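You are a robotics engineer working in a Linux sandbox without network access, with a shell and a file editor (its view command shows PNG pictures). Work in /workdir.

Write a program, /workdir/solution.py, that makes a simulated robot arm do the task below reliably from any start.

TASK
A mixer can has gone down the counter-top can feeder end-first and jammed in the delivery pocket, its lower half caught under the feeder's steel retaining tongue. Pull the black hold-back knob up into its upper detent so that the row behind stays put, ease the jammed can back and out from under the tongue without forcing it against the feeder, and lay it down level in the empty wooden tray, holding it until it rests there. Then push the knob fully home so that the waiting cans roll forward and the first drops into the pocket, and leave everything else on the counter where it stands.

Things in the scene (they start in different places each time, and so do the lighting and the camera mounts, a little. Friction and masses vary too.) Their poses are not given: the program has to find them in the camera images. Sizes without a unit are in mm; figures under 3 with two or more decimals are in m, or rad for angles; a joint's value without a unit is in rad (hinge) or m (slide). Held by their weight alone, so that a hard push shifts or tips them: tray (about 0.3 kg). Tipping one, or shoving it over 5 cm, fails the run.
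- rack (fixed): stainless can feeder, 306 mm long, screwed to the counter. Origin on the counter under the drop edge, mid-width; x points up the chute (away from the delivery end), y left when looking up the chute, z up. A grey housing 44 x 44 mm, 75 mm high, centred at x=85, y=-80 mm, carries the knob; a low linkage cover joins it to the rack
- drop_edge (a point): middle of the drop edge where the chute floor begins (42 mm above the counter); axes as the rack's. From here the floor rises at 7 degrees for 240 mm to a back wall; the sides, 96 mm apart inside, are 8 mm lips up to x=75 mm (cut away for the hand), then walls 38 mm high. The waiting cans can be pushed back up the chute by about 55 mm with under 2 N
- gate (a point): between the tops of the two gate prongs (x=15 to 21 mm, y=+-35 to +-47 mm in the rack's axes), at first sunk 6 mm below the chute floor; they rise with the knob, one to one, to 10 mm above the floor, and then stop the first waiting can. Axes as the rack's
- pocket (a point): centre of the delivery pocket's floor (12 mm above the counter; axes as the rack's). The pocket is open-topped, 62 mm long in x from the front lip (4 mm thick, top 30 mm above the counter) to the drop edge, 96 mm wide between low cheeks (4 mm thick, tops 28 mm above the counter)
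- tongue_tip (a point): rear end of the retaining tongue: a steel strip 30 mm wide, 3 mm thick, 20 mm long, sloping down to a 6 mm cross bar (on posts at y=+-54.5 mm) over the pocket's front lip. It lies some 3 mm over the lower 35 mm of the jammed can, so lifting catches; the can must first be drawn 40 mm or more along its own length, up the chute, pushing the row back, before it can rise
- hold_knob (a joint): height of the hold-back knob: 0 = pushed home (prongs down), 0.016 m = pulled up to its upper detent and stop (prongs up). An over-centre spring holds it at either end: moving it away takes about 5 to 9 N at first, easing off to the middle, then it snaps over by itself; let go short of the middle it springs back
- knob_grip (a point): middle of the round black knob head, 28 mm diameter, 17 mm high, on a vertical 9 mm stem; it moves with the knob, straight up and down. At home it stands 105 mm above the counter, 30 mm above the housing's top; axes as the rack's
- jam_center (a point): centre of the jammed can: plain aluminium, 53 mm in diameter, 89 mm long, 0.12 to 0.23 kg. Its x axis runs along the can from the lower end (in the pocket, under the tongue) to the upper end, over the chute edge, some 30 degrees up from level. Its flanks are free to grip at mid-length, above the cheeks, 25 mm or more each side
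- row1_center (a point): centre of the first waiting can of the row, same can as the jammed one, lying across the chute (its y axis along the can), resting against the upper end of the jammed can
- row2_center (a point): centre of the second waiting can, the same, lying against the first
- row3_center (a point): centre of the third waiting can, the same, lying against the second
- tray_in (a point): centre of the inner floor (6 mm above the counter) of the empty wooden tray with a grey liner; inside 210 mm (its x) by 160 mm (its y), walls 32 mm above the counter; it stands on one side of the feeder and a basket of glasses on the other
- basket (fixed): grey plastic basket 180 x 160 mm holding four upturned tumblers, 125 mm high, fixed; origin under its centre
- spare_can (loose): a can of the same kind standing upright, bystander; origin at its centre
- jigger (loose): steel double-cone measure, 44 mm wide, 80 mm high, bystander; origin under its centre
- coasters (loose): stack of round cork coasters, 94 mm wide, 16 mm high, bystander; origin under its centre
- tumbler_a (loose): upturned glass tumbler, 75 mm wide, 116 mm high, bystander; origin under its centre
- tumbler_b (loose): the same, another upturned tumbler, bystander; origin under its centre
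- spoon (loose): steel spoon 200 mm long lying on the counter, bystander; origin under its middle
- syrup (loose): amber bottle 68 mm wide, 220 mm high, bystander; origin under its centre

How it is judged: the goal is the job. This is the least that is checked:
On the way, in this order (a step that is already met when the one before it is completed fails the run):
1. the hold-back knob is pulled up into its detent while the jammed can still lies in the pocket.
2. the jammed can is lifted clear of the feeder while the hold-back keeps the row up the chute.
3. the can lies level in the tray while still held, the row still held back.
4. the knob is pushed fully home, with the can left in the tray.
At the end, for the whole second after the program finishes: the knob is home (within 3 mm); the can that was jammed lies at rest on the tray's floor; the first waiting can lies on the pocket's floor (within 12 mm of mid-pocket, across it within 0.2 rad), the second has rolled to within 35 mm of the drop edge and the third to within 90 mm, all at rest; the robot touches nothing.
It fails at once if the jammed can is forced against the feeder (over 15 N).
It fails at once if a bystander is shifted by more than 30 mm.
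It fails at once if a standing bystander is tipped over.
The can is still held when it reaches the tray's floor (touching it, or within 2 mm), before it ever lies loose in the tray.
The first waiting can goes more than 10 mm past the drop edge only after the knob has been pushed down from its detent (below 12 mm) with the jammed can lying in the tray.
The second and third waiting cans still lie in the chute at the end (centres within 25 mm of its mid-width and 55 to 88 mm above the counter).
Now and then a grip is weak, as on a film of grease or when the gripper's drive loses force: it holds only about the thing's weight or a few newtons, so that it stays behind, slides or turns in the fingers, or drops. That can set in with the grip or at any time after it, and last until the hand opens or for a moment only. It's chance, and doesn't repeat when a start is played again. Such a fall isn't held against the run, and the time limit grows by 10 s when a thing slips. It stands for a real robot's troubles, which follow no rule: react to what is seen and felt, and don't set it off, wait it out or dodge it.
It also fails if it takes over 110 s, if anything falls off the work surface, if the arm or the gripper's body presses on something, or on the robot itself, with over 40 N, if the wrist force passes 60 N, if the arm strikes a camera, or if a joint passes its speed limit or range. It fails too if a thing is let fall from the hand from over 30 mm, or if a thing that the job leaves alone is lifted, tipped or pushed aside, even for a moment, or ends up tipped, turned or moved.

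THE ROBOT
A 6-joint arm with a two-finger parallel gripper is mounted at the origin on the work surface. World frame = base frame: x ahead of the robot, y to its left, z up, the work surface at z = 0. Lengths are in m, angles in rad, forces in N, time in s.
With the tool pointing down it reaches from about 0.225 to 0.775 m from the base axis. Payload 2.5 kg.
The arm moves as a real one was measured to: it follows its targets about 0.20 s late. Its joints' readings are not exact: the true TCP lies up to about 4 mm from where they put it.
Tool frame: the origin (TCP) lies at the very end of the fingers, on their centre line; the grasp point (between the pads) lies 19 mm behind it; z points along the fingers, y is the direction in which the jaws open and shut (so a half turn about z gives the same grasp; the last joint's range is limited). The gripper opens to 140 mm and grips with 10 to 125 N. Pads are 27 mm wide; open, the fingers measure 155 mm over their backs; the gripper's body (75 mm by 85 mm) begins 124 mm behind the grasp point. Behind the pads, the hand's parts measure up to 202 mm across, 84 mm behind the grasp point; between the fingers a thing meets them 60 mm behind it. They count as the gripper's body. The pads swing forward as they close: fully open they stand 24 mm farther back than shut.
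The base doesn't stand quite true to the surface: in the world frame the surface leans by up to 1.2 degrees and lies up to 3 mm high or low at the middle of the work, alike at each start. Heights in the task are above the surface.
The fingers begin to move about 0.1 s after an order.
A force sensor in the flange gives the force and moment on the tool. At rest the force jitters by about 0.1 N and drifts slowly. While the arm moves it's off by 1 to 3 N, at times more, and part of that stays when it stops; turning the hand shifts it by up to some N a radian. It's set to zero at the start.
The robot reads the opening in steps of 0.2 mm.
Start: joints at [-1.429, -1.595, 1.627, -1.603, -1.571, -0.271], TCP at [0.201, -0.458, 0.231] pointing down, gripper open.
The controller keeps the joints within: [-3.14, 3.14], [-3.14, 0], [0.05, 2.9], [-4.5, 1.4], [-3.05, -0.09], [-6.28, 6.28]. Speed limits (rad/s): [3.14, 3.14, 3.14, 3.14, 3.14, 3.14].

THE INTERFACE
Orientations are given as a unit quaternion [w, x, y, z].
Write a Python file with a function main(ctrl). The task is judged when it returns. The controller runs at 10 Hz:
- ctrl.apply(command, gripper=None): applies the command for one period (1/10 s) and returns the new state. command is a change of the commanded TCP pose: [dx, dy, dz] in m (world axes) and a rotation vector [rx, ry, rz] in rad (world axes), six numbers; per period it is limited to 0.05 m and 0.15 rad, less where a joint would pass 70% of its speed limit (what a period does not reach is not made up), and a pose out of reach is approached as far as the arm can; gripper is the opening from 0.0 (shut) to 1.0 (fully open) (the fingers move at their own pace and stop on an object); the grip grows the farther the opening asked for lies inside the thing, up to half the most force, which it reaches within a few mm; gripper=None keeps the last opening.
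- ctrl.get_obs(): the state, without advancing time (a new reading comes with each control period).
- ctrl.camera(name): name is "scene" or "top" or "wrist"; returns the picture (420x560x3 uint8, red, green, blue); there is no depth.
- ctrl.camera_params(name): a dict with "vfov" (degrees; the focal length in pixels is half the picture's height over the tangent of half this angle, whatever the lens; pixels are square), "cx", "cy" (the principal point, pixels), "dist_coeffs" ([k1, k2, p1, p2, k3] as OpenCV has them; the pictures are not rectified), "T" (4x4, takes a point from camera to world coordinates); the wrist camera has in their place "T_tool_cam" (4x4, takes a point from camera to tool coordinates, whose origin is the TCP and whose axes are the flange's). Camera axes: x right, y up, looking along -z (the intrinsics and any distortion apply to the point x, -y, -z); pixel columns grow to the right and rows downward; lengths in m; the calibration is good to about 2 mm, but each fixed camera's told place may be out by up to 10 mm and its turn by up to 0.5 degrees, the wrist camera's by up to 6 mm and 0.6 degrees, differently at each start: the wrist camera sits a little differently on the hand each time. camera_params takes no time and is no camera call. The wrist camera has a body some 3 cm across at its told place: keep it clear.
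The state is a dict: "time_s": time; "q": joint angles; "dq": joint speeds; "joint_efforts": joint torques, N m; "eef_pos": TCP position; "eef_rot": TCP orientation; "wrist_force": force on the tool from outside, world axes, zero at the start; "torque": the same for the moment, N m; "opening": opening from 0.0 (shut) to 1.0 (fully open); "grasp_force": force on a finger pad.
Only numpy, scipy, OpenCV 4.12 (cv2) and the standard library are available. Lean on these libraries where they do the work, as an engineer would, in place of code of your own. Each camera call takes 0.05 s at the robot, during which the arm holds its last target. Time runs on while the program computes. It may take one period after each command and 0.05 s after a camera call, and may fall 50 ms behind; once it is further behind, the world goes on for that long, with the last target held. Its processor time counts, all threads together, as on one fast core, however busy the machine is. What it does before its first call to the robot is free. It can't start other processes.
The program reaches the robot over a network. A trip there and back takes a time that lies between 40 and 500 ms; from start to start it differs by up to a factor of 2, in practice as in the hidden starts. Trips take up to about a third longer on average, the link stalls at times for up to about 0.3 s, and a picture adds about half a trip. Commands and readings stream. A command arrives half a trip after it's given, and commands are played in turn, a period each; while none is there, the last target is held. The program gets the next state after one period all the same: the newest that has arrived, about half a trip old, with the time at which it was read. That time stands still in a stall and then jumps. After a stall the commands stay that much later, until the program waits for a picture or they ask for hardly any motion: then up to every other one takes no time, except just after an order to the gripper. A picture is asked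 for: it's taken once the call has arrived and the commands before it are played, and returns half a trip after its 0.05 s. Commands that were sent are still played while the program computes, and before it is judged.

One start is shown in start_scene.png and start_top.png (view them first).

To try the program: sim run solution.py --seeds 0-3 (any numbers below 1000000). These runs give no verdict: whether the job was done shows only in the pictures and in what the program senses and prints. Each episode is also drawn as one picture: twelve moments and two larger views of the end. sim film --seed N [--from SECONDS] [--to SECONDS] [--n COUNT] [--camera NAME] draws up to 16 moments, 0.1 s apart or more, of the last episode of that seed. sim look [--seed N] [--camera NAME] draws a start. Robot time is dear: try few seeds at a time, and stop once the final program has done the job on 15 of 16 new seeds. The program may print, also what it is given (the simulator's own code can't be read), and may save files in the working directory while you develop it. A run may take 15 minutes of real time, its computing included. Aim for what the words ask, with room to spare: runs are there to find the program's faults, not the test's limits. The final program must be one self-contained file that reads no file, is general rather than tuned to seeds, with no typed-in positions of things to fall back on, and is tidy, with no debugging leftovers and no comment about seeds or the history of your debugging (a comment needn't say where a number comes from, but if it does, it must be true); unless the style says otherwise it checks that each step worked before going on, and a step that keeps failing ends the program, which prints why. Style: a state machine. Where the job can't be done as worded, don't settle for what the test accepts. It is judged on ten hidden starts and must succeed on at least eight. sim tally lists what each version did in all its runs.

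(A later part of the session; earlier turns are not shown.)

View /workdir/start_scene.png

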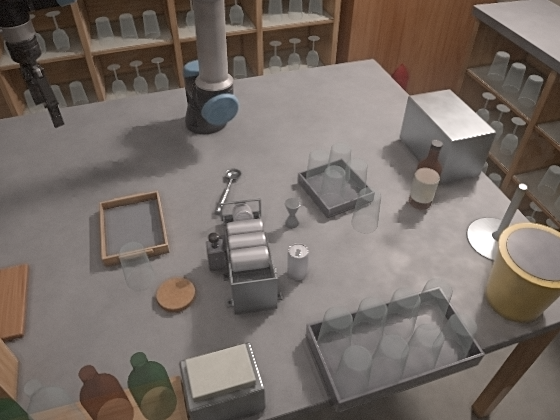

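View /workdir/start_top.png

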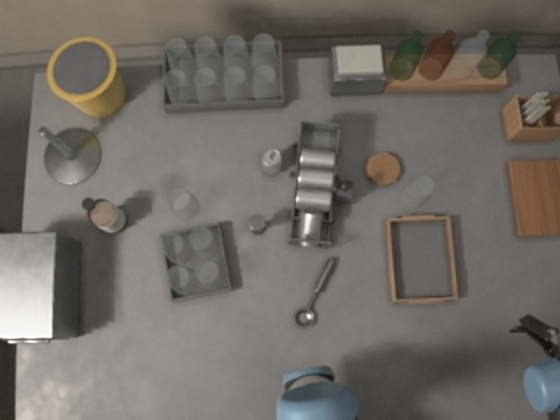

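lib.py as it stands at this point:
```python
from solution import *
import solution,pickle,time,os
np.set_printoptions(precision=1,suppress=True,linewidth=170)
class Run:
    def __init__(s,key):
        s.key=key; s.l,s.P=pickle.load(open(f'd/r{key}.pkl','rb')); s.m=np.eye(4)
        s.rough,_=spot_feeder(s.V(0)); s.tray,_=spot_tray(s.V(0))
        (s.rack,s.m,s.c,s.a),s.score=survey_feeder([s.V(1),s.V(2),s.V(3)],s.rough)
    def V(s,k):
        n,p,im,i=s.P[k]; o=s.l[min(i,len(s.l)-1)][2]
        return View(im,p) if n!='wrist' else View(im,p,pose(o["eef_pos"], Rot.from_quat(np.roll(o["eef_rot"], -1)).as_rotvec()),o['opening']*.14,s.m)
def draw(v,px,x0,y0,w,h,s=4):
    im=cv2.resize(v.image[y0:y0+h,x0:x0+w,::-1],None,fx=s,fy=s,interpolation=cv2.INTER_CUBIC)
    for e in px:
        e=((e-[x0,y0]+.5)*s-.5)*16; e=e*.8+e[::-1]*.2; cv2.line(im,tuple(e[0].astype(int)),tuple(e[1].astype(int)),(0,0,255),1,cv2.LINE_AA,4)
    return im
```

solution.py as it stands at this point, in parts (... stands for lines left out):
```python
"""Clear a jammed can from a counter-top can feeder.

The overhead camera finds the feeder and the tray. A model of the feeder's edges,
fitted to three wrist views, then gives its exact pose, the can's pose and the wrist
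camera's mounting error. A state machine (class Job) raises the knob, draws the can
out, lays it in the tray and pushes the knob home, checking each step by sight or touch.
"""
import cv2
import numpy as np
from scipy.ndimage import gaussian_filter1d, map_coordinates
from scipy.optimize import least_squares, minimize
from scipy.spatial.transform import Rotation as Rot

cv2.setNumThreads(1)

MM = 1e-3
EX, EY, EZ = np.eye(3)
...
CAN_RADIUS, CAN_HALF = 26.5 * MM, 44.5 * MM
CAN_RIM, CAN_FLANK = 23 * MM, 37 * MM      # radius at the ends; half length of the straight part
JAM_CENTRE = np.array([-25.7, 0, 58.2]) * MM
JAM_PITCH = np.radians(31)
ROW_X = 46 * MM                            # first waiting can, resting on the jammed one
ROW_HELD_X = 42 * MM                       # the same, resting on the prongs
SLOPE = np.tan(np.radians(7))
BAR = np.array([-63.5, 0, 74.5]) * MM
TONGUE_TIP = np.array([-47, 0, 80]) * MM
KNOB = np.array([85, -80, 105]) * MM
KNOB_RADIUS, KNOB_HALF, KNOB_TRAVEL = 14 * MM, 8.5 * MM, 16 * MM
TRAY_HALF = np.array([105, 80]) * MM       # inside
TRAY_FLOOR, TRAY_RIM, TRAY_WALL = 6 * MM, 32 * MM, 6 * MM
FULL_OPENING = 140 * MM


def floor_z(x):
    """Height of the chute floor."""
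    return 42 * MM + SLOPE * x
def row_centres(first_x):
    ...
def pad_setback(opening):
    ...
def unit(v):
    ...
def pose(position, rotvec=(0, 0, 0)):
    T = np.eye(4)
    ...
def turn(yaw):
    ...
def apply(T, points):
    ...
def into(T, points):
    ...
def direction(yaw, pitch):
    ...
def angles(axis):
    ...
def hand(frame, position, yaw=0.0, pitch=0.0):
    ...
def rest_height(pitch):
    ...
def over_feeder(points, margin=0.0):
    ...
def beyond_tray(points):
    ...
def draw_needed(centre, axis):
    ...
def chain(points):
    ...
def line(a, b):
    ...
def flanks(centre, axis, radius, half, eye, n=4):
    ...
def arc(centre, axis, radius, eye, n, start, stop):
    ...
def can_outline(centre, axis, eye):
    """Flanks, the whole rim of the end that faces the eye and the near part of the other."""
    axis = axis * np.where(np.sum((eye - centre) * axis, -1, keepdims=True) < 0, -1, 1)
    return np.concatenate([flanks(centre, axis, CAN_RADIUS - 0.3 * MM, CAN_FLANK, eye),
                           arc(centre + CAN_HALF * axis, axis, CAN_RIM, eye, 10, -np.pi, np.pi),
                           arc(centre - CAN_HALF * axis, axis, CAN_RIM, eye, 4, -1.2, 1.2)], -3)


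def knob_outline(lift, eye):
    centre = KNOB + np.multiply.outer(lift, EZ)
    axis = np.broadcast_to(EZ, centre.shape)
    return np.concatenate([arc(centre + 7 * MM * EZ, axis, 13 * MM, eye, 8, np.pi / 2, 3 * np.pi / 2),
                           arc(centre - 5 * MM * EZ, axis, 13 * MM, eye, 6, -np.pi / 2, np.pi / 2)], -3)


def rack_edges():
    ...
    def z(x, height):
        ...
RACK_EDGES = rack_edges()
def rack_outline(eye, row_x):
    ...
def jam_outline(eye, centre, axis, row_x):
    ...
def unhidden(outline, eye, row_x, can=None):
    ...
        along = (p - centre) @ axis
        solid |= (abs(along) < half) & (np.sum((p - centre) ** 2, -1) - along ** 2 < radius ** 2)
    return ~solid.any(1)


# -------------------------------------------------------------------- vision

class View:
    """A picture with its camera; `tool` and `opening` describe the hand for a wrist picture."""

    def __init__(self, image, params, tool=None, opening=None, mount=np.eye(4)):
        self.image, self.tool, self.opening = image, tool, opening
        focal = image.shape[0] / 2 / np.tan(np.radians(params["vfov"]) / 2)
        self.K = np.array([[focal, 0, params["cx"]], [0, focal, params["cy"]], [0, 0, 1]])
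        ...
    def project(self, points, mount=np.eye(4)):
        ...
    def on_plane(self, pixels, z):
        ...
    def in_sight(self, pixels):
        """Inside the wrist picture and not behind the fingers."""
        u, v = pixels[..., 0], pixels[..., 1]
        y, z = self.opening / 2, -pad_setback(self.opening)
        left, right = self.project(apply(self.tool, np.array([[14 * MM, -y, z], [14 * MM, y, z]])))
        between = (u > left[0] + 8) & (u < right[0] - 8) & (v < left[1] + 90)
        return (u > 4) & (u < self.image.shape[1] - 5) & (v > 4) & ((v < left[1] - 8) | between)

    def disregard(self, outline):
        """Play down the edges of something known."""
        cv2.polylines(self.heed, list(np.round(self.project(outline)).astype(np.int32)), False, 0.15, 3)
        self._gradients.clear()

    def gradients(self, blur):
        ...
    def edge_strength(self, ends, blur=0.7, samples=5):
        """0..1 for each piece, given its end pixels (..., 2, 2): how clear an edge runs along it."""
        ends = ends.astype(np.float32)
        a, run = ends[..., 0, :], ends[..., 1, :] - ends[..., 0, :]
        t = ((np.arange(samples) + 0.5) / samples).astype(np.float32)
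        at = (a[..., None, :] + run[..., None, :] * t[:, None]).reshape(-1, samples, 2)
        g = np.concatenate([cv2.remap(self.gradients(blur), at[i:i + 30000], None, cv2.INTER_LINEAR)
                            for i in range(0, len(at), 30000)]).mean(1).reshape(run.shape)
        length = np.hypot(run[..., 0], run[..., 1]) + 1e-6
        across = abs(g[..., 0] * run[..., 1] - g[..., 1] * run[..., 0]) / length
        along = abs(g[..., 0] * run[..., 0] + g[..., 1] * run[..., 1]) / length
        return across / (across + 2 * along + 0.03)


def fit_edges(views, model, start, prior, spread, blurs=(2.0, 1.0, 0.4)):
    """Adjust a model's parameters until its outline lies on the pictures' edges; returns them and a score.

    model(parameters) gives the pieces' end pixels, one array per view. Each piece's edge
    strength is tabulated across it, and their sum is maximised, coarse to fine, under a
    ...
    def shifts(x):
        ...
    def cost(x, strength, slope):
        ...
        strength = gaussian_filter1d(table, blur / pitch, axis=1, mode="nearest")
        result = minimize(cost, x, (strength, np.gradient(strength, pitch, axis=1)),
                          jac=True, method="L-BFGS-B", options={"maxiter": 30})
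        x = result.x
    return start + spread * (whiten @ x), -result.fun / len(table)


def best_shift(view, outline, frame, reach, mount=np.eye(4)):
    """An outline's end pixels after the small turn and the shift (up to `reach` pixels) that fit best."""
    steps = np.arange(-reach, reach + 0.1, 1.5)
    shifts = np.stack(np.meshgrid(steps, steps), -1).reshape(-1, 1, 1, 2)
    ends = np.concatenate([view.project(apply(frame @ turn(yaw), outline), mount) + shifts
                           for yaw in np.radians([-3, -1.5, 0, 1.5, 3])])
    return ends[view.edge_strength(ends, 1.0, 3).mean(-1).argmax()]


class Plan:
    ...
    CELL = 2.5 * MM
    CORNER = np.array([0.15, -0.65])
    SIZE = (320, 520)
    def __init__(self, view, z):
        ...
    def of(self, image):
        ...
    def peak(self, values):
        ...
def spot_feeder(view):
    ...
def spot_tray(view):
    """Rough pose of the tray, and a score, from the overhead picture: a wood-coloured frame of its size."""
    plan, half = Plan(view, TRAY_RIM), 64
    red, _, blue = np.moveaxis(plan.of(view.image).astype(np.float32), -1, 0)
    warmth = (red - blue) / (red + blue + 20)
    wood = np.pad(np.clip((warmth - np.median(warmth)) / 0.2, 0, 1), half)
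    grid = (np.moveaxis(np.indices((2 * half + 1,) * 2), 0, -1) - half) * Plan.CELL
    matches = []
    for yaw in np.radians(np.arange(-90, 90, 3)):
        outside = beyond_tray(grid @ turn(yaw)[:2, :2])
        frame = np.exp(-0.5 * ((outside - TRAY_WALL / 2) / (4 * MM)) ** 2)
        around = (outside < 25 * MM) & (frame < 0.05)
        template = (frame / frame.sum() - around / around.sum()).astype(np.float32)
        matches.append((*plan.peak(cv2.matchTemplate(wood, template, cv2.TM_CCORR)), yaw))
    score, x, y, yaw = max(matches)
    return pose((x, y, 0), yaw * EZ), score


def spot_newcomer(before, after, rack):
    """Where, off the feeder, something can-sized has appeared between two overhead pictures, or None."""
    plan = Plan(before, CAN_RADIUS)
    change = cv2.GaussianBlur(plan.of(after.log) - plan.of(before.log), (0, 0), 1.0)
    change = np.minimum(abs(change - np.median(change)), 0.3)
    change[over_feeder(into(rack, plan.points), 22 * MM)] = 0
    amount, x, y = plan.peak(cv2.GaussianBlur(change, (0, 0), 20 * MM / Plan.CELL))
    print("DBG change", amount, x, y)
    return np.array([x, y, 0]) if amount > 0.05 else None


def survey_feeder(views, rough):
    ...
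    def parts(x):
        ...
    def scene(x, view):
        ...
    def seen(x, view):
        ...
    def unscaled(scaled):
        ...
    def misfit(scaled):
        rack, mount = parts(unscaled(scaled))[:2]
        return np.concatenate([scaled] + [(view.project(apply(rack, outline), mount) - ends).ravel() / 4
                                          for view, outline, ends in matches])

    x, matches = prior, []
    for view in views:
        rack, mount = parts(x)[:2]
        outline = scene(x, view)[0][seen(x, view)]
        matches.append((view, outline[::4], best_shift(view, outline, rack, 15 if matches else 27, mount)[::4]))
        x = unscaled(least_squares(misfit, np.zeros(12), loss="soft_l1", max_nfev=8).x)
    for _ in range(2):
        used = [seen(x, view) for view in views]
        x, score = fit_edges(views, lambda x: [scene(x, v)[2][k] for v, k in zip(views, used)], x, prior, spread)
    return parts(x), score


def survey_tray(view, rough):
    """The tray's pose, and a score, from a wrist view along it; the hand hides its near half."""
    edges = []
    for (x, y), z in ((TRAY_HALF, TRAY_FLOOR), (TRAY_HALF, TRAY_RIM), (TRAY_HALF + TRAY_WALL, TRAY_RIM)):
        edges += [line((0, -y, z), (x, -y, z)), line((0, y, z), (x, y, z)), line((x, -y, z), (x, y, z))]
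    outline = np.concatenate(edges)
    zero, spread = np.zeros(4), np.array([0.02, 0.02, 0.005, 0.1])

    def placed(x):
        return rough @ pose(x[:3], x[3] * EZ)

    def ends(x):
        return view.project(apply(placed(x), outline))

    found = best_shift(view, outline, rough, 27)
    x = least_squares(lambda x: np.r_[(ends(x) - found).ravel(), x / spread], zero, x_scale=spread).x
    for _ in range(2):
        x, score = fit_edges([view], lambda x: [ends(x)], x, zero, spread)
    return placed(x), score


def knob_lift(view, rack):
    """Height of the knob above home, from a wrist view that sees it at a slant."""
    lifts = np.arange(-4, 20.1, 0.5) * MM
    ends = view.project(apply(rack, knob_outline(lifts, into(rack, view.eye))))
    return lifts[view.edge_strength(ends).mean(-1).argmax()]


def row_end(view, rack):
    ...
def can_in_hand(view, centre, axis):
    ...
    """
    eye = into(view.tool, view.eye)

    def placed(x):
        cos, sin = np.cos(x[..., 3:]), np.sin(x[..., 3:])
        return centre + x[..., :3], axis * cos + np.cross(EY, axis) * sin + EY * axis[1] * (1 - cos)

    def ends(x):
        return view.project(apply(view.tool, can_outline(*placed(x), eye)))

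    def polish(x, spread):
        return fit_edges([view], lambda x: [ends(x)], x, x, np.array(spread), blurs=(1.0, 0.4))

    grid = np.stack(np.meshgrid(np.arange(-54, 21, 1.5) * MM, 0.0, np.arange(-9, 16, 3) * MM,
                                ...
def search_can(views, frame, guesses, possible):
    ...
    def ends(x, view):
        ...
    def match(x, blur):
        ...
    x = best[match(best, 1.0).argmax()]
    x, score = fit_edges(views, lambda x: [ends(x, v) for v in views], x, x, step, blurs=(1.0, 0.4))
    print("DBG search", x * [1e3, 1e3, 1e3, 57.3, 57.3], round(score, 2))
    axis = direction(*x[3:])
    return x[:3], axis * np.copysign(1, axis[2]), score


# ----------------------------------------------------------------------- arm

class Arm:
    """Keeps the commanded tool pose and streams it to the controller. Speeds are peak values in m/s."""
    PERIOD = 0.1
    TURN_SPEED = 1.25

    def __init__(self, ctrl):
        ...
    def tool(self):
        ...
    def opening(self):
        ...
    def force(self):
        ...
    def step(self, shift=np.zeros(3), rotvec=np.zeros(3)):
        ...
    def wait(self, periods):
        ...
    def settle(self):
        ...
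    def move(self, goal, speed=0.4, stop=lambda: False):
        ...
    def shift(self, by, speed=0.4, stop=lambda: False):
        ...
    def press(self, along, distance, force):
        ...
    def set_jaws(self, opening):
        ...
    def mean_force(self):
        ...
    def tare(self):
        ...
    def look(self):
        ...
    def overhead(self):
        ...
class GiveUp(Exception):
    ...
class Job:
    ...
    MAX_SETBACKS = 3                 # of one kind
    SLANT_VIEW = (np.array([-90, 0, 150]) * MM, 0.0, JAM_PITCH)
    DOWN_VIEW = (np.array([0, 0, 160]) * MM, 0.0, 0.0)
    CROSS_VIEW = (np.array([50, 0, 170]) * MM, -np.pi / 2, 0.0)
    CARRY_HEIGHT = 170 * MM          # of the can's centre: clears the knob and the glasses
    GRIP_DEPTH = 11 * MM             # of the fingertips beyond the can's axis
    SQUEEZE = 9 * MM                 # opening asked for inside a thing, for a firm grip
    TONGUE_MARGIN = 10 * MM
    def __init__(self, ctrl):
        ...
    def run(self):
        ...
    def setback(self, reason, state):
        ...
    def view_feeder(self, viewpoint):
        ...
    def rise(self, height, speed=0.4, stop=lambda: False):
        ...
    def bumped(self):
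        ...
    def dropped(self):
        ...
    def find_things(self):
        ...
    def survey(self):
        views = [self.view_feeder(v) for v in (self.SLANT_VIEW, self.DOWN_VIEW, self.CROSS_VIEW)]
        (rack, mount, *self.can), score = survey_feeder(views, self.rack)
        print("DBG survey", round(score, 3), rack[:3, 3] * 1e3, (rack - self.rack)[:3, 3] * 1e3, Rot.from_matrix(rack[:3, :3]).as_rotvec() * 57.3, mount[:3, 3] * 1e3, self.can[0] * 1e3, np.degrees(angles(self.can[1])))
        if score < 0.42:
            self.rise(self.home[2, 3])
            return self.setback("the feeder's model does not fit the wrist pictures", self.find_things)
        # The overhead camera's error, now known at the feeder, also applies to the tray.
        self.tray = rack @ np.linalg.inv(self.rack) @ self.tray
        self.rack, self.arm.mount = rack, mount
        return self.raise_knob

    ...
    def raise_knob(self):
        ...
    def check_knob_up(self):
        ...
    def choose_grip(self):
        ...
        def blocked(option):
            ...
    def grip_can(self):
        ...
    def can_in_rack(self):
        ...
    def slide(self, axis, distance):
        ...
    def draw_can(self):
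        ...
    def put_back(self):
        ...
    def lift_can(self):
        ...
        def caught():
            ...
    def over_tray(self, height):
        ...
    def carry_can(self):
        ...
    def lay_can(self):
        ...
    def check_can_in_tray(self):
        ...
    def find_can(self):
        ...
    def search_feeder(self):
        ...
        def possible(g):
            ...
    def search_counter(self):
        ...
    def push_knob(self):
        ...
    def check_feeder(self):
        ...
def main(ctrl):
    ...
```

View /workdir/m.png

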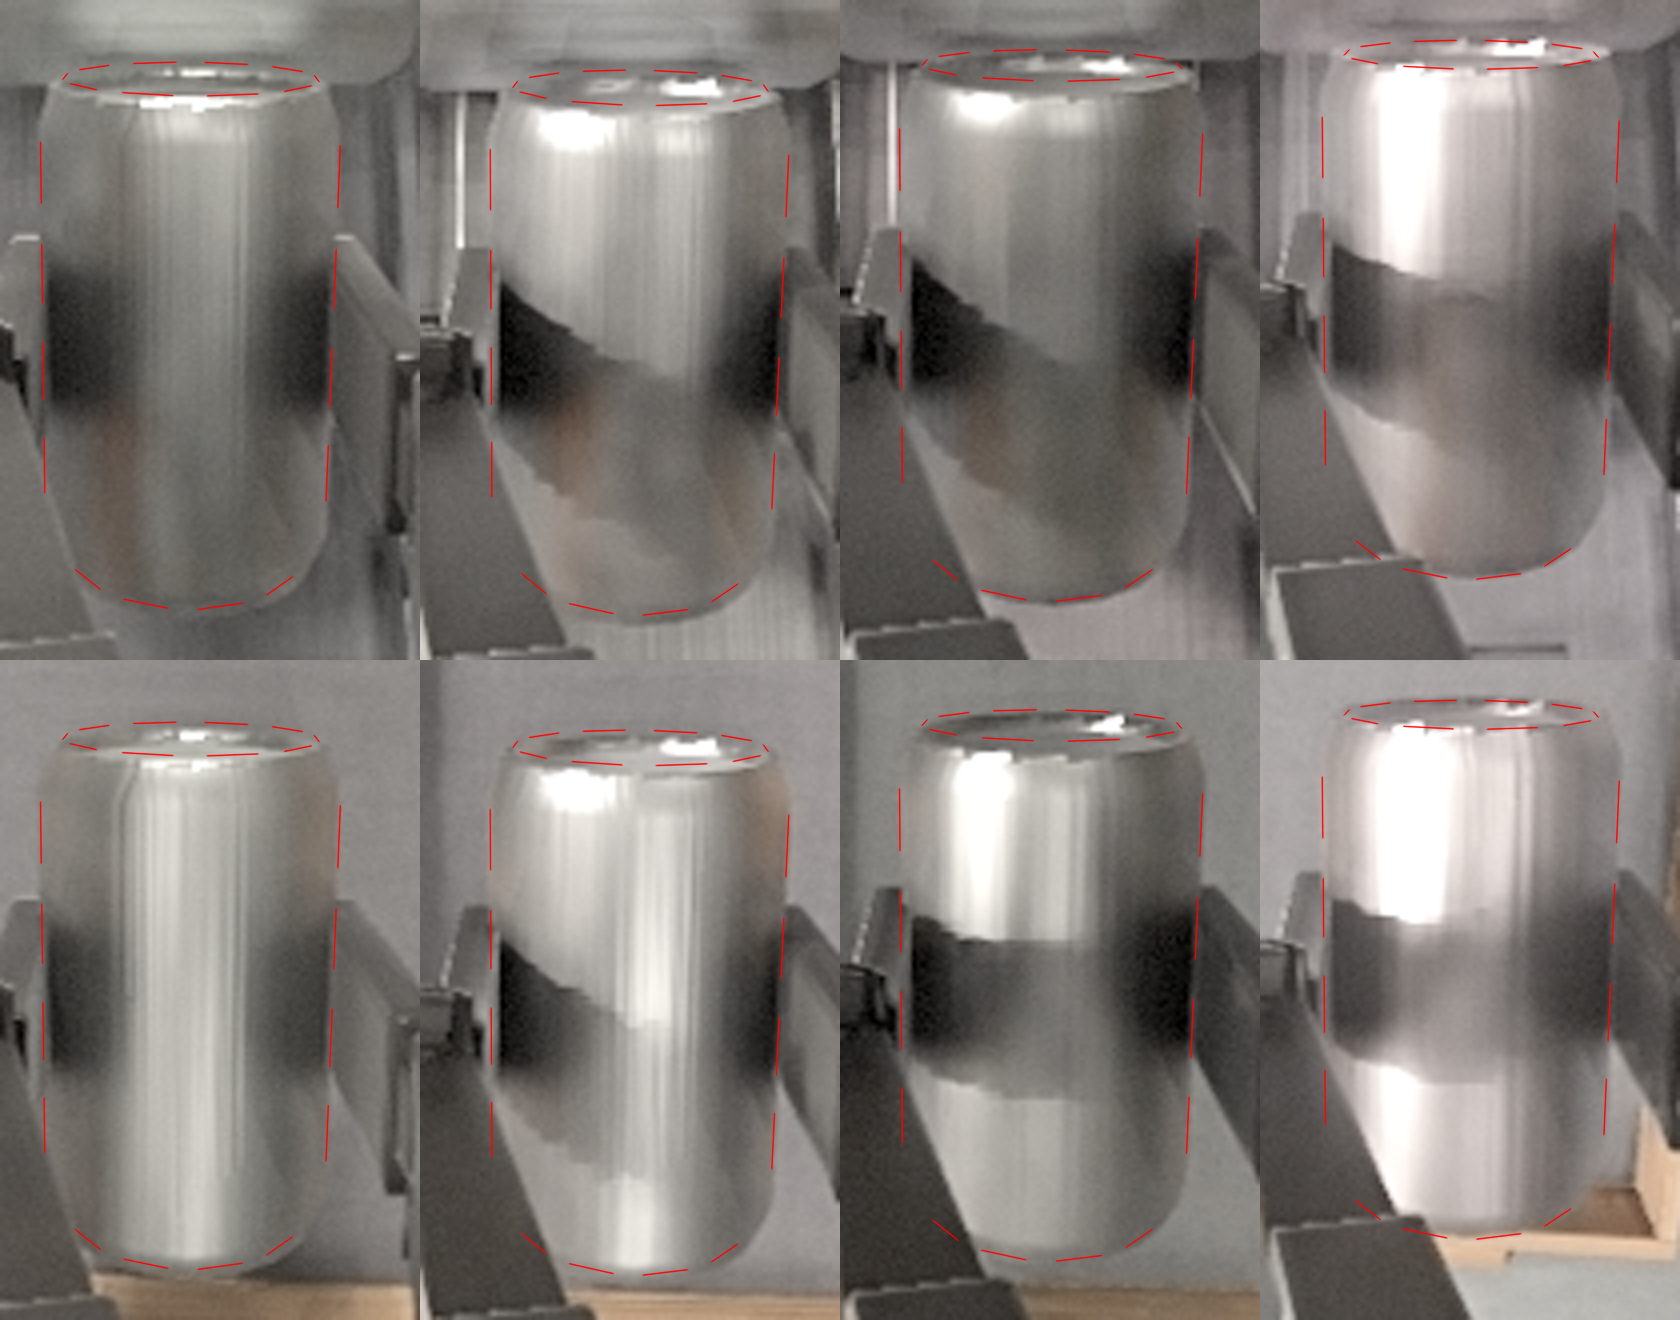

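```bash
cd /workdir; python3 - <<'E'
s=open('solution.py').read()
def rep(a,b,n=1):
    global s
    assert s.count(a)>=1,a
    s=s.replace(a,b)
rep('''def knob_outline''','''def can_stripes(centre, axis, eye):
    """Lines along the side that faces the eye: the shiny metal's highlights run this way."""
    around = arc(centre, axis, CAN_RADIUS, eye, 6, -0.9, 1.26)[..., 0, :]
    along = np.linspace(-CAN_FLANK, CAN_FLANK, 3)[:, None] * axis[..., None, None, :]
    return chain(around[..., None, :] + along).reshape(*centre.shape[:-1], -1, 2, 3)


def knob_outline''')
rep('''class View:''','''def warmth(image):
    """High on wood, near zero on everything grey, in light or shade."""
    red, _, blue = np.moveaxis(image.astype(np.float32), -1, 0)
    return (red - blue) / (red + blue + 20)


class View:''')
rep('''    red, _, blue = np.moveaxis(plan.of(view.image).astype(np.float32), -1, 0)
    warmth = (red - blue) / (red + blue + 20)
    wood = np.pad(np.clip((warmth - np.median(warmth)) / 0.2, 0, 1), half)''','''    wood = plan.of(warmth(view.image))
    wood = np.pad(np.clip((wood - np.median(wood)) / 0.2, 0, 1), half)''')
rep("self.log","self.shade"); rep("view.log","view.shade"); rep("after.log","after.shade"); rep("before.log","before.shade")
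rep('''    def disregard''','''    def wood_only(self):
        """The same view with edges only where wood meets something else."""
        other = copy.copy(self)
        other.shade, other._gradients = np.minimum(warmth(self.image), 0.25), {}
        return other

    def disregard''')
rep("import cv2\n","import copy\n\nimport cv2\n")
rep('''        return across / (across + 2 * along + 0.03)
''','''        return across / (across + 2 * along + 0.03)

    def match(self, outline, blur=1.0):
        """Mean edge strength along an outline, by its length in the picture."""
        ends = self.project(outline)
        length = np.linalg.norm(ends[..., 1, :] - ends[..., 0, :], axis=-1) + 1e-6
        return np.average(self.edge_strength(ends, blur, 4), -1, length)
''')
a=s.index('def survey_tray'); b=s.index('def knob_lift')
s=s[:a]+'''def survey_tray(view, rough):
    """The tray's pose, and a score, from a wrist view along it; the hand hides its near half."""
    edges = []
    for (x, y), z in ((TRAY_HALF, TRAY_FLOOR), (TRAY_HALF + TRAY_WALL, TRAY_RIM)):
        edges += [line((0, -y, z), (x, -y, z)), line((0, y, z), (x, y, z)), line((x, -y, z), (x, y, z))]
    outline, view = np.concatenate(edges), view.wood_only()
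    zero, spread = np.zeros(5), np.array([0.02, 0.02, 0.012, 0.012, 0.1])

    def placed(x):
        return rough @ pose(x[:3], (x[3], 0, x[4]))

    def ends(x):
        return view.project(apply(placed(x), outline))

    found = best_shift(view, outline, rough, 33, 2.0)
    x = least_squares(lambda x: np.r_[(ends(x) - found).ravel(), x / spread], zero, x_scale=spread).x
    for blurs in ((3.0, 2.0), (2.0, 1.0), (1.0, 0.4)):
        x, score = fit_edges([view], lambda x: [ends(x)], x, zero, spread, blurs)
    return placed(x), score


'''+s[b:]
rep("def best_shift(view, outline, frame, reach, mount=np.eye(4)):","def best_shift(view, outline, frame, reach, blur, mount=np.eye(4)):")
rep("view.edge_strength(ends, 1.0, 3).mean(-1).argmax()]","view.edge_strength(ends, blur, 3).mean(-1).argmax()]")
rep("15 if matches else 27, mount)","15 if matches else 27, 1.0, mount)")
a=s.index('    def ends(x):\n        return view.project(apply(view.tool, can_outline'); b=s.index('# ----------------------------------------------------------------------- arm')
s=s[:a]+'''    def outline(x):
        return apply(view.tool, can_outline(*placed(x), eye))

    def best_of(slides, sides, depths, turns):
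        x = np.stack(np.meshgrid(slides * MM, sides * MM, depths * MM, np.radians(turns)), -1).reshape(-1, 4)
        score = view.match(outline(x)) - 0.08 * abs(x[:, 3])
        return x[score.argmax()], score.max()

    near = np.arange(-1.5, 1.6, 0.75)
    x, as_gripped = best_of(1.3 * near, near, near, np.zeros(1))
    side = x[1:2] / MM
    x, _ = best_of(np.arange(-54, 21, 1.5), side, np.arange(-6, 13, 3), np.arange(-60, 61, 5))
    x, moved = best_of(x[0] / MM + near, side, x[2] / MM + near, np.degrees(x[3]) + 2 * near)
    print("DBG inhand", x * [1e3, 1e3, 1e3, 57.3], round(as_gripped, 2), round(moved, 2))
    return placed(x * [1, 0, 1, 1]) if moved > as_gripped + 0.06 else (centre, axis)


def search_can(views, frame, guesses, possible):
    """A loose can's centre and upward axis in a frame, and a score, by hill climbing from many guesses.

    A guess is (x, y, z, yaw, pitch); possible(guesses) tells which ones may be considered.
    """
    random = np.random.default_rng(0)

    def drawn(shape, x, view):
        return apply(frame, shape(x[..., :3], direction(x[..., 3], x[..., 4]), into(frame, view.eye)))

    def match(x, blur):
        return possible(x) * np.mean([0.65 * v.match(drawn(can_outline, x, v), blur)
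                                      + 0.35 * v.match(drawn(can_stripes, x, v), blur) for v in views], 0)

    best = guesses[possible(guesses)]
    step = np.array([4 * MM, 4 * MM, 4 * MM, 0.12, 0.12])
    for keep, blur, scale in ((120, 2.0, 1.0), (60, 1.4, 0.6), (20, 1.0, 0.3)):
        best = best[np.argsort(-match(best, blur))[:keep]]
        for _ in range(4):
            tries = best[:, None] + random.normal(size=(keep, 16, 5)) * step * scale
            tries[:, 0] = best
            best = tries[np.arange(keep), match(tries, blur).argmax(1)]
    scores = match(best, 1.0)
    x = best[scores.argmax()]
    x, _ = fit_edges(views, lambda x: [v.project(drawn(can_outline, x, v)) for v in views], x, x, step / 2, (1.0, 0.4))
    print("DBG search", x * [1e3, 1e3, 1e3, 57.3, 57.3], round(scores.max(), 2))
    axis = direction(*x[3:])
    return x[:3], axis * np.copysign(1, axis[2]), scores.max()


'''+s[b:]
rep("self.tray = rack @ np.linalg.inv(self.rack) @ self.tray","self.tray = pose(rack[:3, 3] - self.rack[:3, 3]) @ self.tray")
open('solution.py','w').write(s)
E
cat > t7.py <<'E'
from lib import *
x, y, yaw = np.meshgrid(np.arange(-24, 25, 6) * MM, np.arange(-54, 55, 4) * MM, np.radians([-8, 0, 8, 82, 90, 98]))
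g=np.stack([x, y, 0 * x + .0325, yaw, 0 * x], -1).reshape(-1, 5)
for key,ks,kc,z in (('0773',(9,11),13,7),('4621',(5,6),7,8.4),('1646',(5,6),7,6.1),('5639',(5,8,9),10,8.5),('5287',(5,6),7,-4.3)):
    r=Run(key); print('==',key,z)
    tr=pose(r.rack[:3,3]-r.rough[:3,3])@r.tray
    for d in (0,.015,-.015):
        T,s=survey_tray(r.V(ks[-1]),pose([d,d,0])@tr); print('tray',T[:3,3]*1e3,Rot.from_matrix(T[:3,:3]).as_rotvec()*57.3,round(s,2))
    c=np.array([0,0,-.0125])
    for k in ks: can_in_hand(r.V(k),c,EX)
    print(' offsets -6 / turn 15 / -20,4,turn -25')
    for k in ks[-2:]:
      for dc,t in (([.006,0,0],0),([0,0,0],15),([.02,0,-.004],-25)):
        can_in_hand(r.V(k),c+dc,direction(0,np.radians(t)))
    ok=lambda g: (abs(g[..., 2] - .0325) < 6 * MM) & (abs(g[..., 4]) < 0.1)
    search_can([r.V(kc)],T,g,ok)
    j=Job.__new__(Job); j.rack=r.rack; it=iter([r.V(2),r.V(1)]); j.view_feeder=lambda v: next(it); t=time.time(); j.search_feeder(); print(r.c*1e3,np.degrees(angles(r.a)),time.time()-t)
E
OMP_NUM_THREADS=1 python3 t7.py
```

```text
== 0773 7
tray [ 443.2 -330.4    0.4] [-0. -0.  6.] 0.31
tray [ 443.2 -330.3    0.4] [-0. -0.  6.] 0.29
tray [ 442.6 -332.4   10.1] [-0.  -0.   6.2] 0.28
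DBG inhand [ 0.   0.8 -1.5  0. ] 0.5 0.5
DBG inhand [-1.5  0.  -1.5 -1.5] 0.51 0.51
 offsets -6 / turn 15 / -20,4,turn -25
DBG inhand [-6.   0.8 -1.5  0. ] 0.42 0.5
DBG inhand [-4.5  0.8  4.5  8. ] 0.46 0.49
DBG inhand [-20.2   1.5   7.5 -23.5] 0.35 0.48
DBG inhand [-7.5  0.  -1.5 -1.5] 0.38 0.51
DBG inhand [-3.   0.   1.5  5. ] 0.5 0.51
DBG inhand [-24.8   1.5   9.8 -33.5] 0.3 0.53
DBG search [ 3.   4.  28.3  0.4 -4.4] 0.57
DBG search [-28.    2.   65.5   0.3  26.5] 0.43
[-26.1   1.6  58.7] [ 0.3 31.4] 1.779737949371338
== 4621 8.4
tray [ 502.7 -324.3    9.3] [ 0.   0.  17.1] 0.26
tray [ 502.7 -324.3    9.3] [ 0.   0.  17.1] 0.24
tray [ 502.7 -324.4    9.3] [ 0.   0.  17.1] 0.25
DBG inhand [-3.   0.   1.5 -8. ] 0.47 0.48
DBG inhand [-3.   0.   3.8 -8. ] 0.46 0.48
 offsets -6 / turn 15 / -20,4,turn -25
DBG inhand [-9.   0.   1.5 -8. ] 0.4 0.48
DBG inhand [ 4.5 -0.8 -2.3  8.5] 0.44 0.46
DBG inhand [-23.2   0.8   8.2 -32. ] 0.3 0.47
DBG inhand [-9.  -0.8  3.  -8.5] 0.35 0.46
DBG inhand [-1.5  0.   3.   1.5] 0.46 0.48
DBG inhand [-21.    0.    5.2 -28. ] 0.28 0.44
DBG search [ -1.5 -13.1  27.6  -1.8   3.7] 0.45
DBG search [-29.1   0.3  64.1   0.1  27.6] 0.33
[-26.7  -0.5  59.3] [-0.1 31.4] 1.6172616481781006
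== 1646 6.1
tray [ 486.  -333.4    0.6] [-0.  -0.  13.9] 0.28
tray [ 486.1 -333.4    0.6] [-0.1 -0.  13.9] 0.26
tray [ 485.7 -334.5    5.7] [-0.  -0.  13.8] 0.26
DBG inhand [-0.8  0.8 -1.5  0. ] 0.53 0.52
DBG inhand [-2.3  0.8  1.5 -1.5] 0.52 0.53
 offsets -6 / turn 15 / -20,4,turn -25
DBG inhand [-7.5  1.5  0.   0. ] 0.41 0.52
DBG inhand [-6.   1.5  7.5  6.5] 0.47 0.52
DBG inhand [-21.8   1.5   4.5 -26.5] 0.38 0.48
DBG inhand [-6.  -0.8 -5.2  0. ] 0.36 0.5
DBG inhand [-6.   1.5  8.2  6.5] 0.45 0.55
DBG inhand [-25.5   1.5  10.5 -33. ] 0.24 0.5
DBG search [ 0.7 -1.4 28.7  2.1  3.3] 0.5
DBG search [-27.3  -1.6  64.7  -0.2  26. ] 0.41
[-25.6  -1.9  58.4] [-0.5 30.6] 1.7171387672424316
== 5639 8.5
tray [ 449.1 -329.3    8.7] [-0.1  0.  -3. ] 0.34
tray [ 449.1 -329.3    8.7] [-0.1  0.  -3. ] 0.32
tray [ 449.1 -329.3    8.7] [-0.1  0.  -3. ] 0.33
DBG inhand [-6.   1.5  1.5 -6.5] 0.43 0.52
DBG inhand [-1.5  0.8  0.8  1.5] 0.54 0.55
DBG inhand [ 1.5 -0.8  0.  -5. ] 0.49 0.5
 offsets -6 / turn 15 / -20,4,turn -25
DBG inhand [-7.5 -0.8  0.   1.5] 0.44 0.5
DBG inhand [-1.5 -0.8  1.5  1.5] 0.49 0.49
DBG inhand [-21.8   0.8   4.5 -23.5] 0.39 0.51
DBG inhand [-4.5 -0.8  0.  -5. ] 0.42 0.5
DBG inhand [ 1.5 -0.8  0.  10. ] 0.45 0.49
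DBG inhand [-21.    0.    6.  -21.5] 0.25 0.47
DBG search [-0.1 -8.7 28.3 -1.6  3.2] 0.5
DBG search [-25.5   1.2  57.6   1.7  29.8] 0.42
[-25.8   0.9  57.4] [ 0.3 30.6] 1.731278657913208
== 5287 -4.3
tray [480.  315.8  -3.2] [ -0.    0.  -11.7] 0.29
tray [480.2 315.9  -3.2] [  0.   -0.  -11.7] 0.29
tray [479.9 315.7  -3.2] [ -0.    0.  -11.6] 0.27
DBG inhand [ 1.5  0.8  3.8 -6.5] 0.45 0.46
DBG inhand [ 0.   0.8  6.  -2. ] 0.41 0.45
 offsets -6 / turn 15 / -20,4,turn -25
DBG inhand [-4.5  0.8  3.8 -6.5] 0.4 0.46
DBG inhand [ 2.3  0.  -0.8  8.5] 0.42 0.45
DBG inhand [-18.    0.8   6.8 -30. ] 0.35 0.42
DBG inhand [-6.   0.8  6.  -2. ] 0.34 0.45
DBG inhand [-2.3  1.5 10.5  8. ] 0.4 0.45
DBG inhand [-19.5   0.8   9.  -22. ] 0.21 0.43
DBG search [ 0.6  1.7 30.7 -0.4  2.7] 0.49
DBG search [-26.5  -0.   58.5   1.6  28.9] 0.41
[-26.   -0.4  57.6] [-0.3 30.6] 2.286306142807007
```

```bash
cd /workdir; cat > t8.py <<'E'
from lib import *
def edges(sets):
    e=[]
    for (x, y), z in sets: e += [line((0, -y, z), (x, -y, z)), line((0, y, z), (x, y, z)), line((x, -y, z), (x, y, z))]
    return np.concatenate(e)
I=[]
for key,k,z in (('0773',11,7),('4621',6,8.4),('1646',6,6.1),('5639',9,8.5),('5287',6,-4.3)):
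    r=Run(key); v=r.V(k); print('==',key,z)
    T,s=survey_tray(v,pose(r.rack[:3,3]-r.rough[:3,3])@r.tray); T[2,3]=0
    for w,fl in ((6,6),(5,6),(5,7)):
      o=edges(((TRAY_HALF, fl*MM),(TRAY_HALF, TRAY_RIM), (TRAY_HALF + w*MM, TRAY_RIM)))
      g=np.stack(np.meshgrid(np.arange(-12,15,1.5),np.arange(-6,6.1,.75),np.arange(-4,4.1,.5),indexing='ij'),-1)[...,[1,2,0]]*MM
      S=v.match(apply(T,o+g[...,None,None,:]),.7); print(w,fl,(S.max((1,2))*100).round().astype(int),g.reshape(-1,3)[S.argmax()]*1e3)
    I.append(draw(v,v.project(apply(T,o+g.reshape(-1,3)[S.argmax()])),170,50,280,150,3))
cv2.imwrite('m.png',np.vstack([np.hstack(I[1:3]),np.hstack(I[3:5])]))
E
OMP_NUM_THREADS=1 python3 t8.py
```

View /workdir/m.png

```text
== 0773 7
6 6 [57 59 60 61 61 60 58 58 61 63 63 63 61 60 58 57 57 56] [ 2.3 -1.5  3. ]
5 6 [56 58 60 62 63 62 62 60 59 61 63 63 63 63 61 60 59 58] [ 0.8 -1.5  4.5]
5 7 [56 59 61 62 63 62 61 59 60 61 63 63 63 62 61 61 59 58] [ 0.8 -1.5  4.5]
== 4621 8.4
6 6 [57 58 58 55 56 62 65 64 62 59 57 62 65 66 64 56 55 59] [-1.5  0.   7.5]
5 6 [52 55 56 56 54 54 59 61 62 61 58 56 62 64 64 62 58 57] [-0.8  0.   7.5]
5 7 [53 56 57 56 53 54 59 61 61 59 57 56 61 63 63 61 56 57] [-0.8  0.   7.5]
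== 1646 6.1
6 6 [49 51 53 54 53 56 57 57 56 52 52 56 59 58 55 51 50 51] [0.8 0.  6. ]
5 6 [47 49 52 53 53 52 55 57 58 56 53 53 56 60 60 56 51 52] [-0.8  0.5  7.5]
5 7 [48 49 52 53 53 53 55 57 57 56 53 53 57 60 60 56 51 53] [-0.8  0.5  7.5]
== 5639 8.5
6 6 [53 55 57 55 54 58 61 59 57 55 55 58 62 61 55 51 52 53] [0.  0.5 6. ]
5 6 [52 55 56 57 56 56 59 62 63 63 59 58 63 65 64 60 54 56] [0.  0.5 7.5]
5 7 [53 56 56 57 56 56 59 62 63 62 59 58 64 64 63 60 54 57] [0.  0.5 7.5]
== 5287 -4.3
6 6 [53 52 54 58 60 58 55 48 50 51 51 50 48 50 48 47 43 41] [ 6.   0.5 -6. ]
5 6 [60 59 56 59 61 64 63 60 54 55 56 54 54 52 52 51 48 46] [ 0.8  0.5 -4.5]
5 7 [60 58 56 60 62 64 62 59 53 55 56 55 55 52 53 51 48 47] [ 0.8  0.5 -4.5]
```

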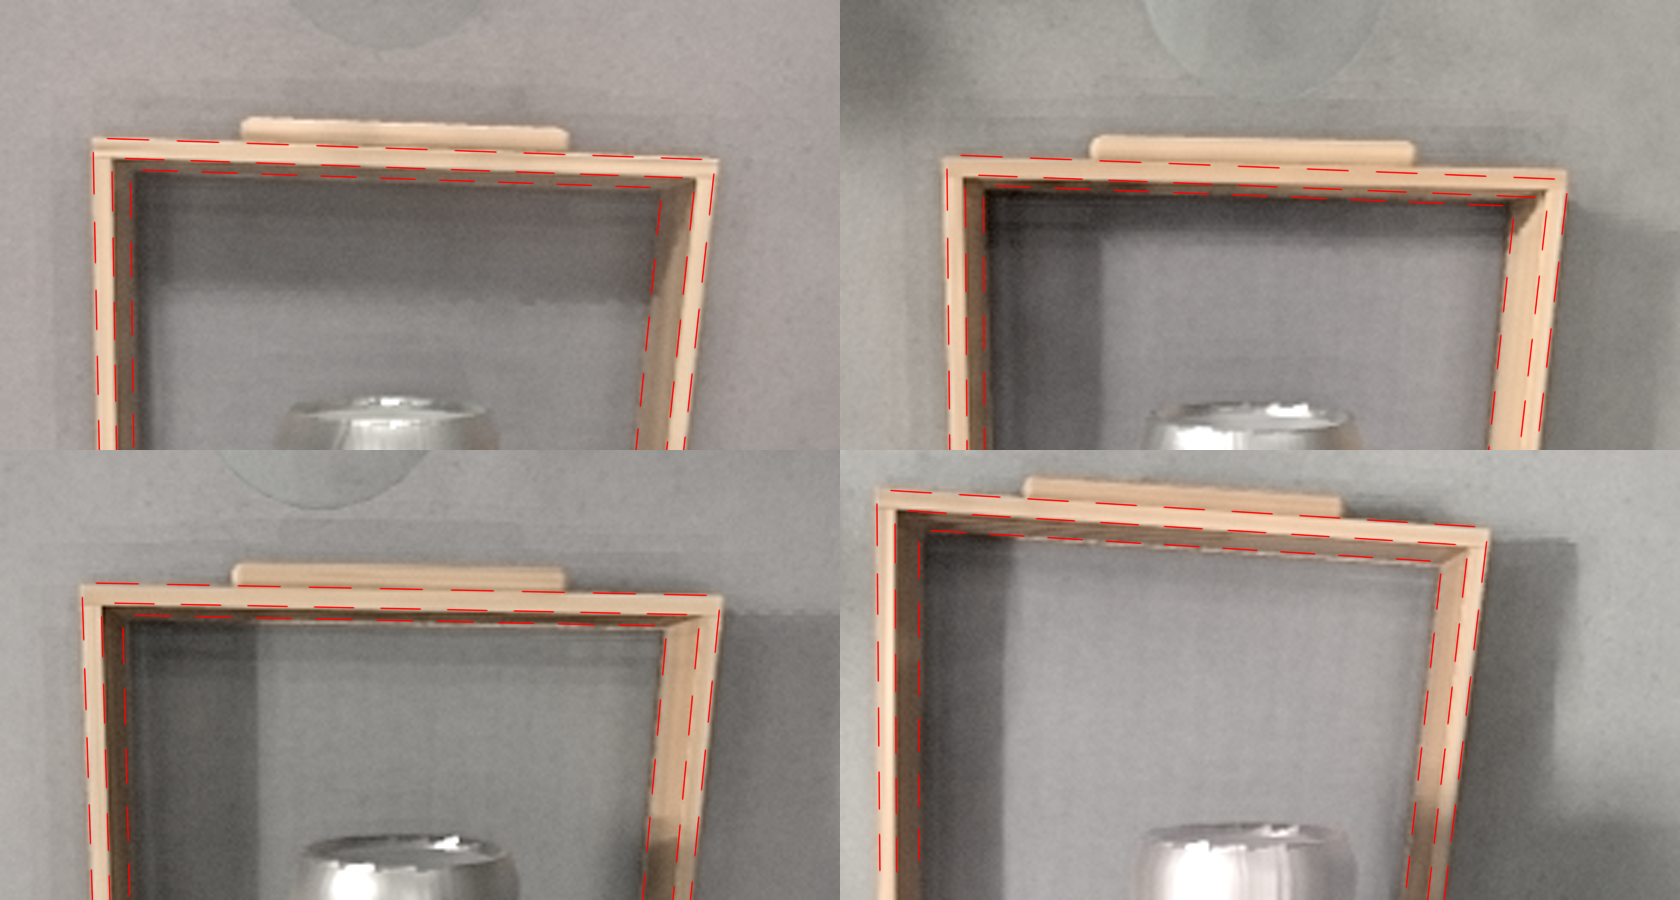

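```bash
cd /workdir; python3 - <<'E'
s=open('solution.py').read()
s=s.replace('''"""The same view with edges only where wood meets something else."""''','''"""The same view with strong edges only where wood meets something else."""''')
s=s.replace('''        other.shade, other._gradients = np.minimum(warmth(self.image), 0.25), {}''','''        other.shade, other._gradients = self.image @ np.float32([1.5, 0, -1]) / 500, {}''')
s=s.replace("((TRAY_HALF, TRAY_FLOOR), (TRAY_HALF + TRAY_WALL, TRAY_RIM))","((TRAY_HALF, TRAY_FLOOR), (TRAY_HALF, TRAY_RIM), (TRAY_HALF + TRAY_WALL, TRAY_RIM))")
s=s.replace("32 * MM, 6 * MM","32 * MM, 5.5 * MM")
s=s.replace("((3.0, 2.0), (2.0, 1.0), (1.0, 0.4))","((2.0, 1.0), (1.0, 0.4))").replace("rough, 33, 2.0)","rough, 33, 1.0)")
open('solution.py','w').write(s)
E
sed -i 's/v=r.V(k);/v=r.V(k).wood_only();/; s/; T\[2,3\]=0/; print(T[:3,3]*1e3,s,[round(survey_tray(v,pose([d,-d,z*MM+e])@r.tray)[0][2,3]*1e3,1) for d in (-.01,0,.01) for e in (-.009,.009)]); T[2,3]=0/; s/((6,6),(5,6),(5,7))/((5.5,6),)/' t8.py; OMP_NUM_THREADS=1 python3 t8.py
```

```text
== 0773 7
[ 443.8 -331.     4.3] 0.3940815076694517 [np.float64(4.1), np.float64(5.2), np.float64(4.1), np.float64(5.1), np.float64(4.1), np.float64(5.1)]
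5.5 6 [36 36 37 37 37 36 36 37 39 40 40 41 40 39 38 38 37 36] [0.  0.  4.5]
== 4621 8.4
[ 504.  -327.8   -1.3] 0.3580083208413827 [np.float64(1.0), np.float64(17.6), np.float64(7.4), np.float64(16.7), np.float64(-1.4), np.float64(16.7)]
5.5 6 [32 32 32 31 31 34 37 38 37 34 33 37 40 41 40 38 33 34] [-1.5  3.5  7.5]
== 1646 6.1
[ 485.9 -334.1    6.8] 0.4163010825520374 [np.float64(6.8), np.float64(16.0), np.float64(6.8), np.float64(16.0), np.float64(6.7), np.float64(7.0)]
5.5 6 [35 36 36 37 36 37 38 38 37 35 37 40 43 43 40 37 36 37] [0.  0.  7.5]
== 5639 8.5
[ 448.3 -328.9    7.1] 0.3691024107679435 [np.float64(-1.4), np.float64(16.8), np.float64(-1.4), np.float64(16.7), np.float64(-1.4), np.float64(16.7)]
5.5 6 [30 31 32 32 31 31 32 33 33 31 31 35 38 38 36 34 31 33] [0.  0.  7.5]
== 5287 -4.3
[480.5 316.7  -4.7] 0.367547473504077 [np.float64(-14.6), np.float64(-4.5), np.float64(-5.0), np.float64(-4.6), np.float64(-5.0), np.float64(-4.7)]
5.5 6 [32 30 33 36 38 39 37 35 32 33 34 33 33 32 32 30 27 28] [ 0.   0.  -4.5]
```

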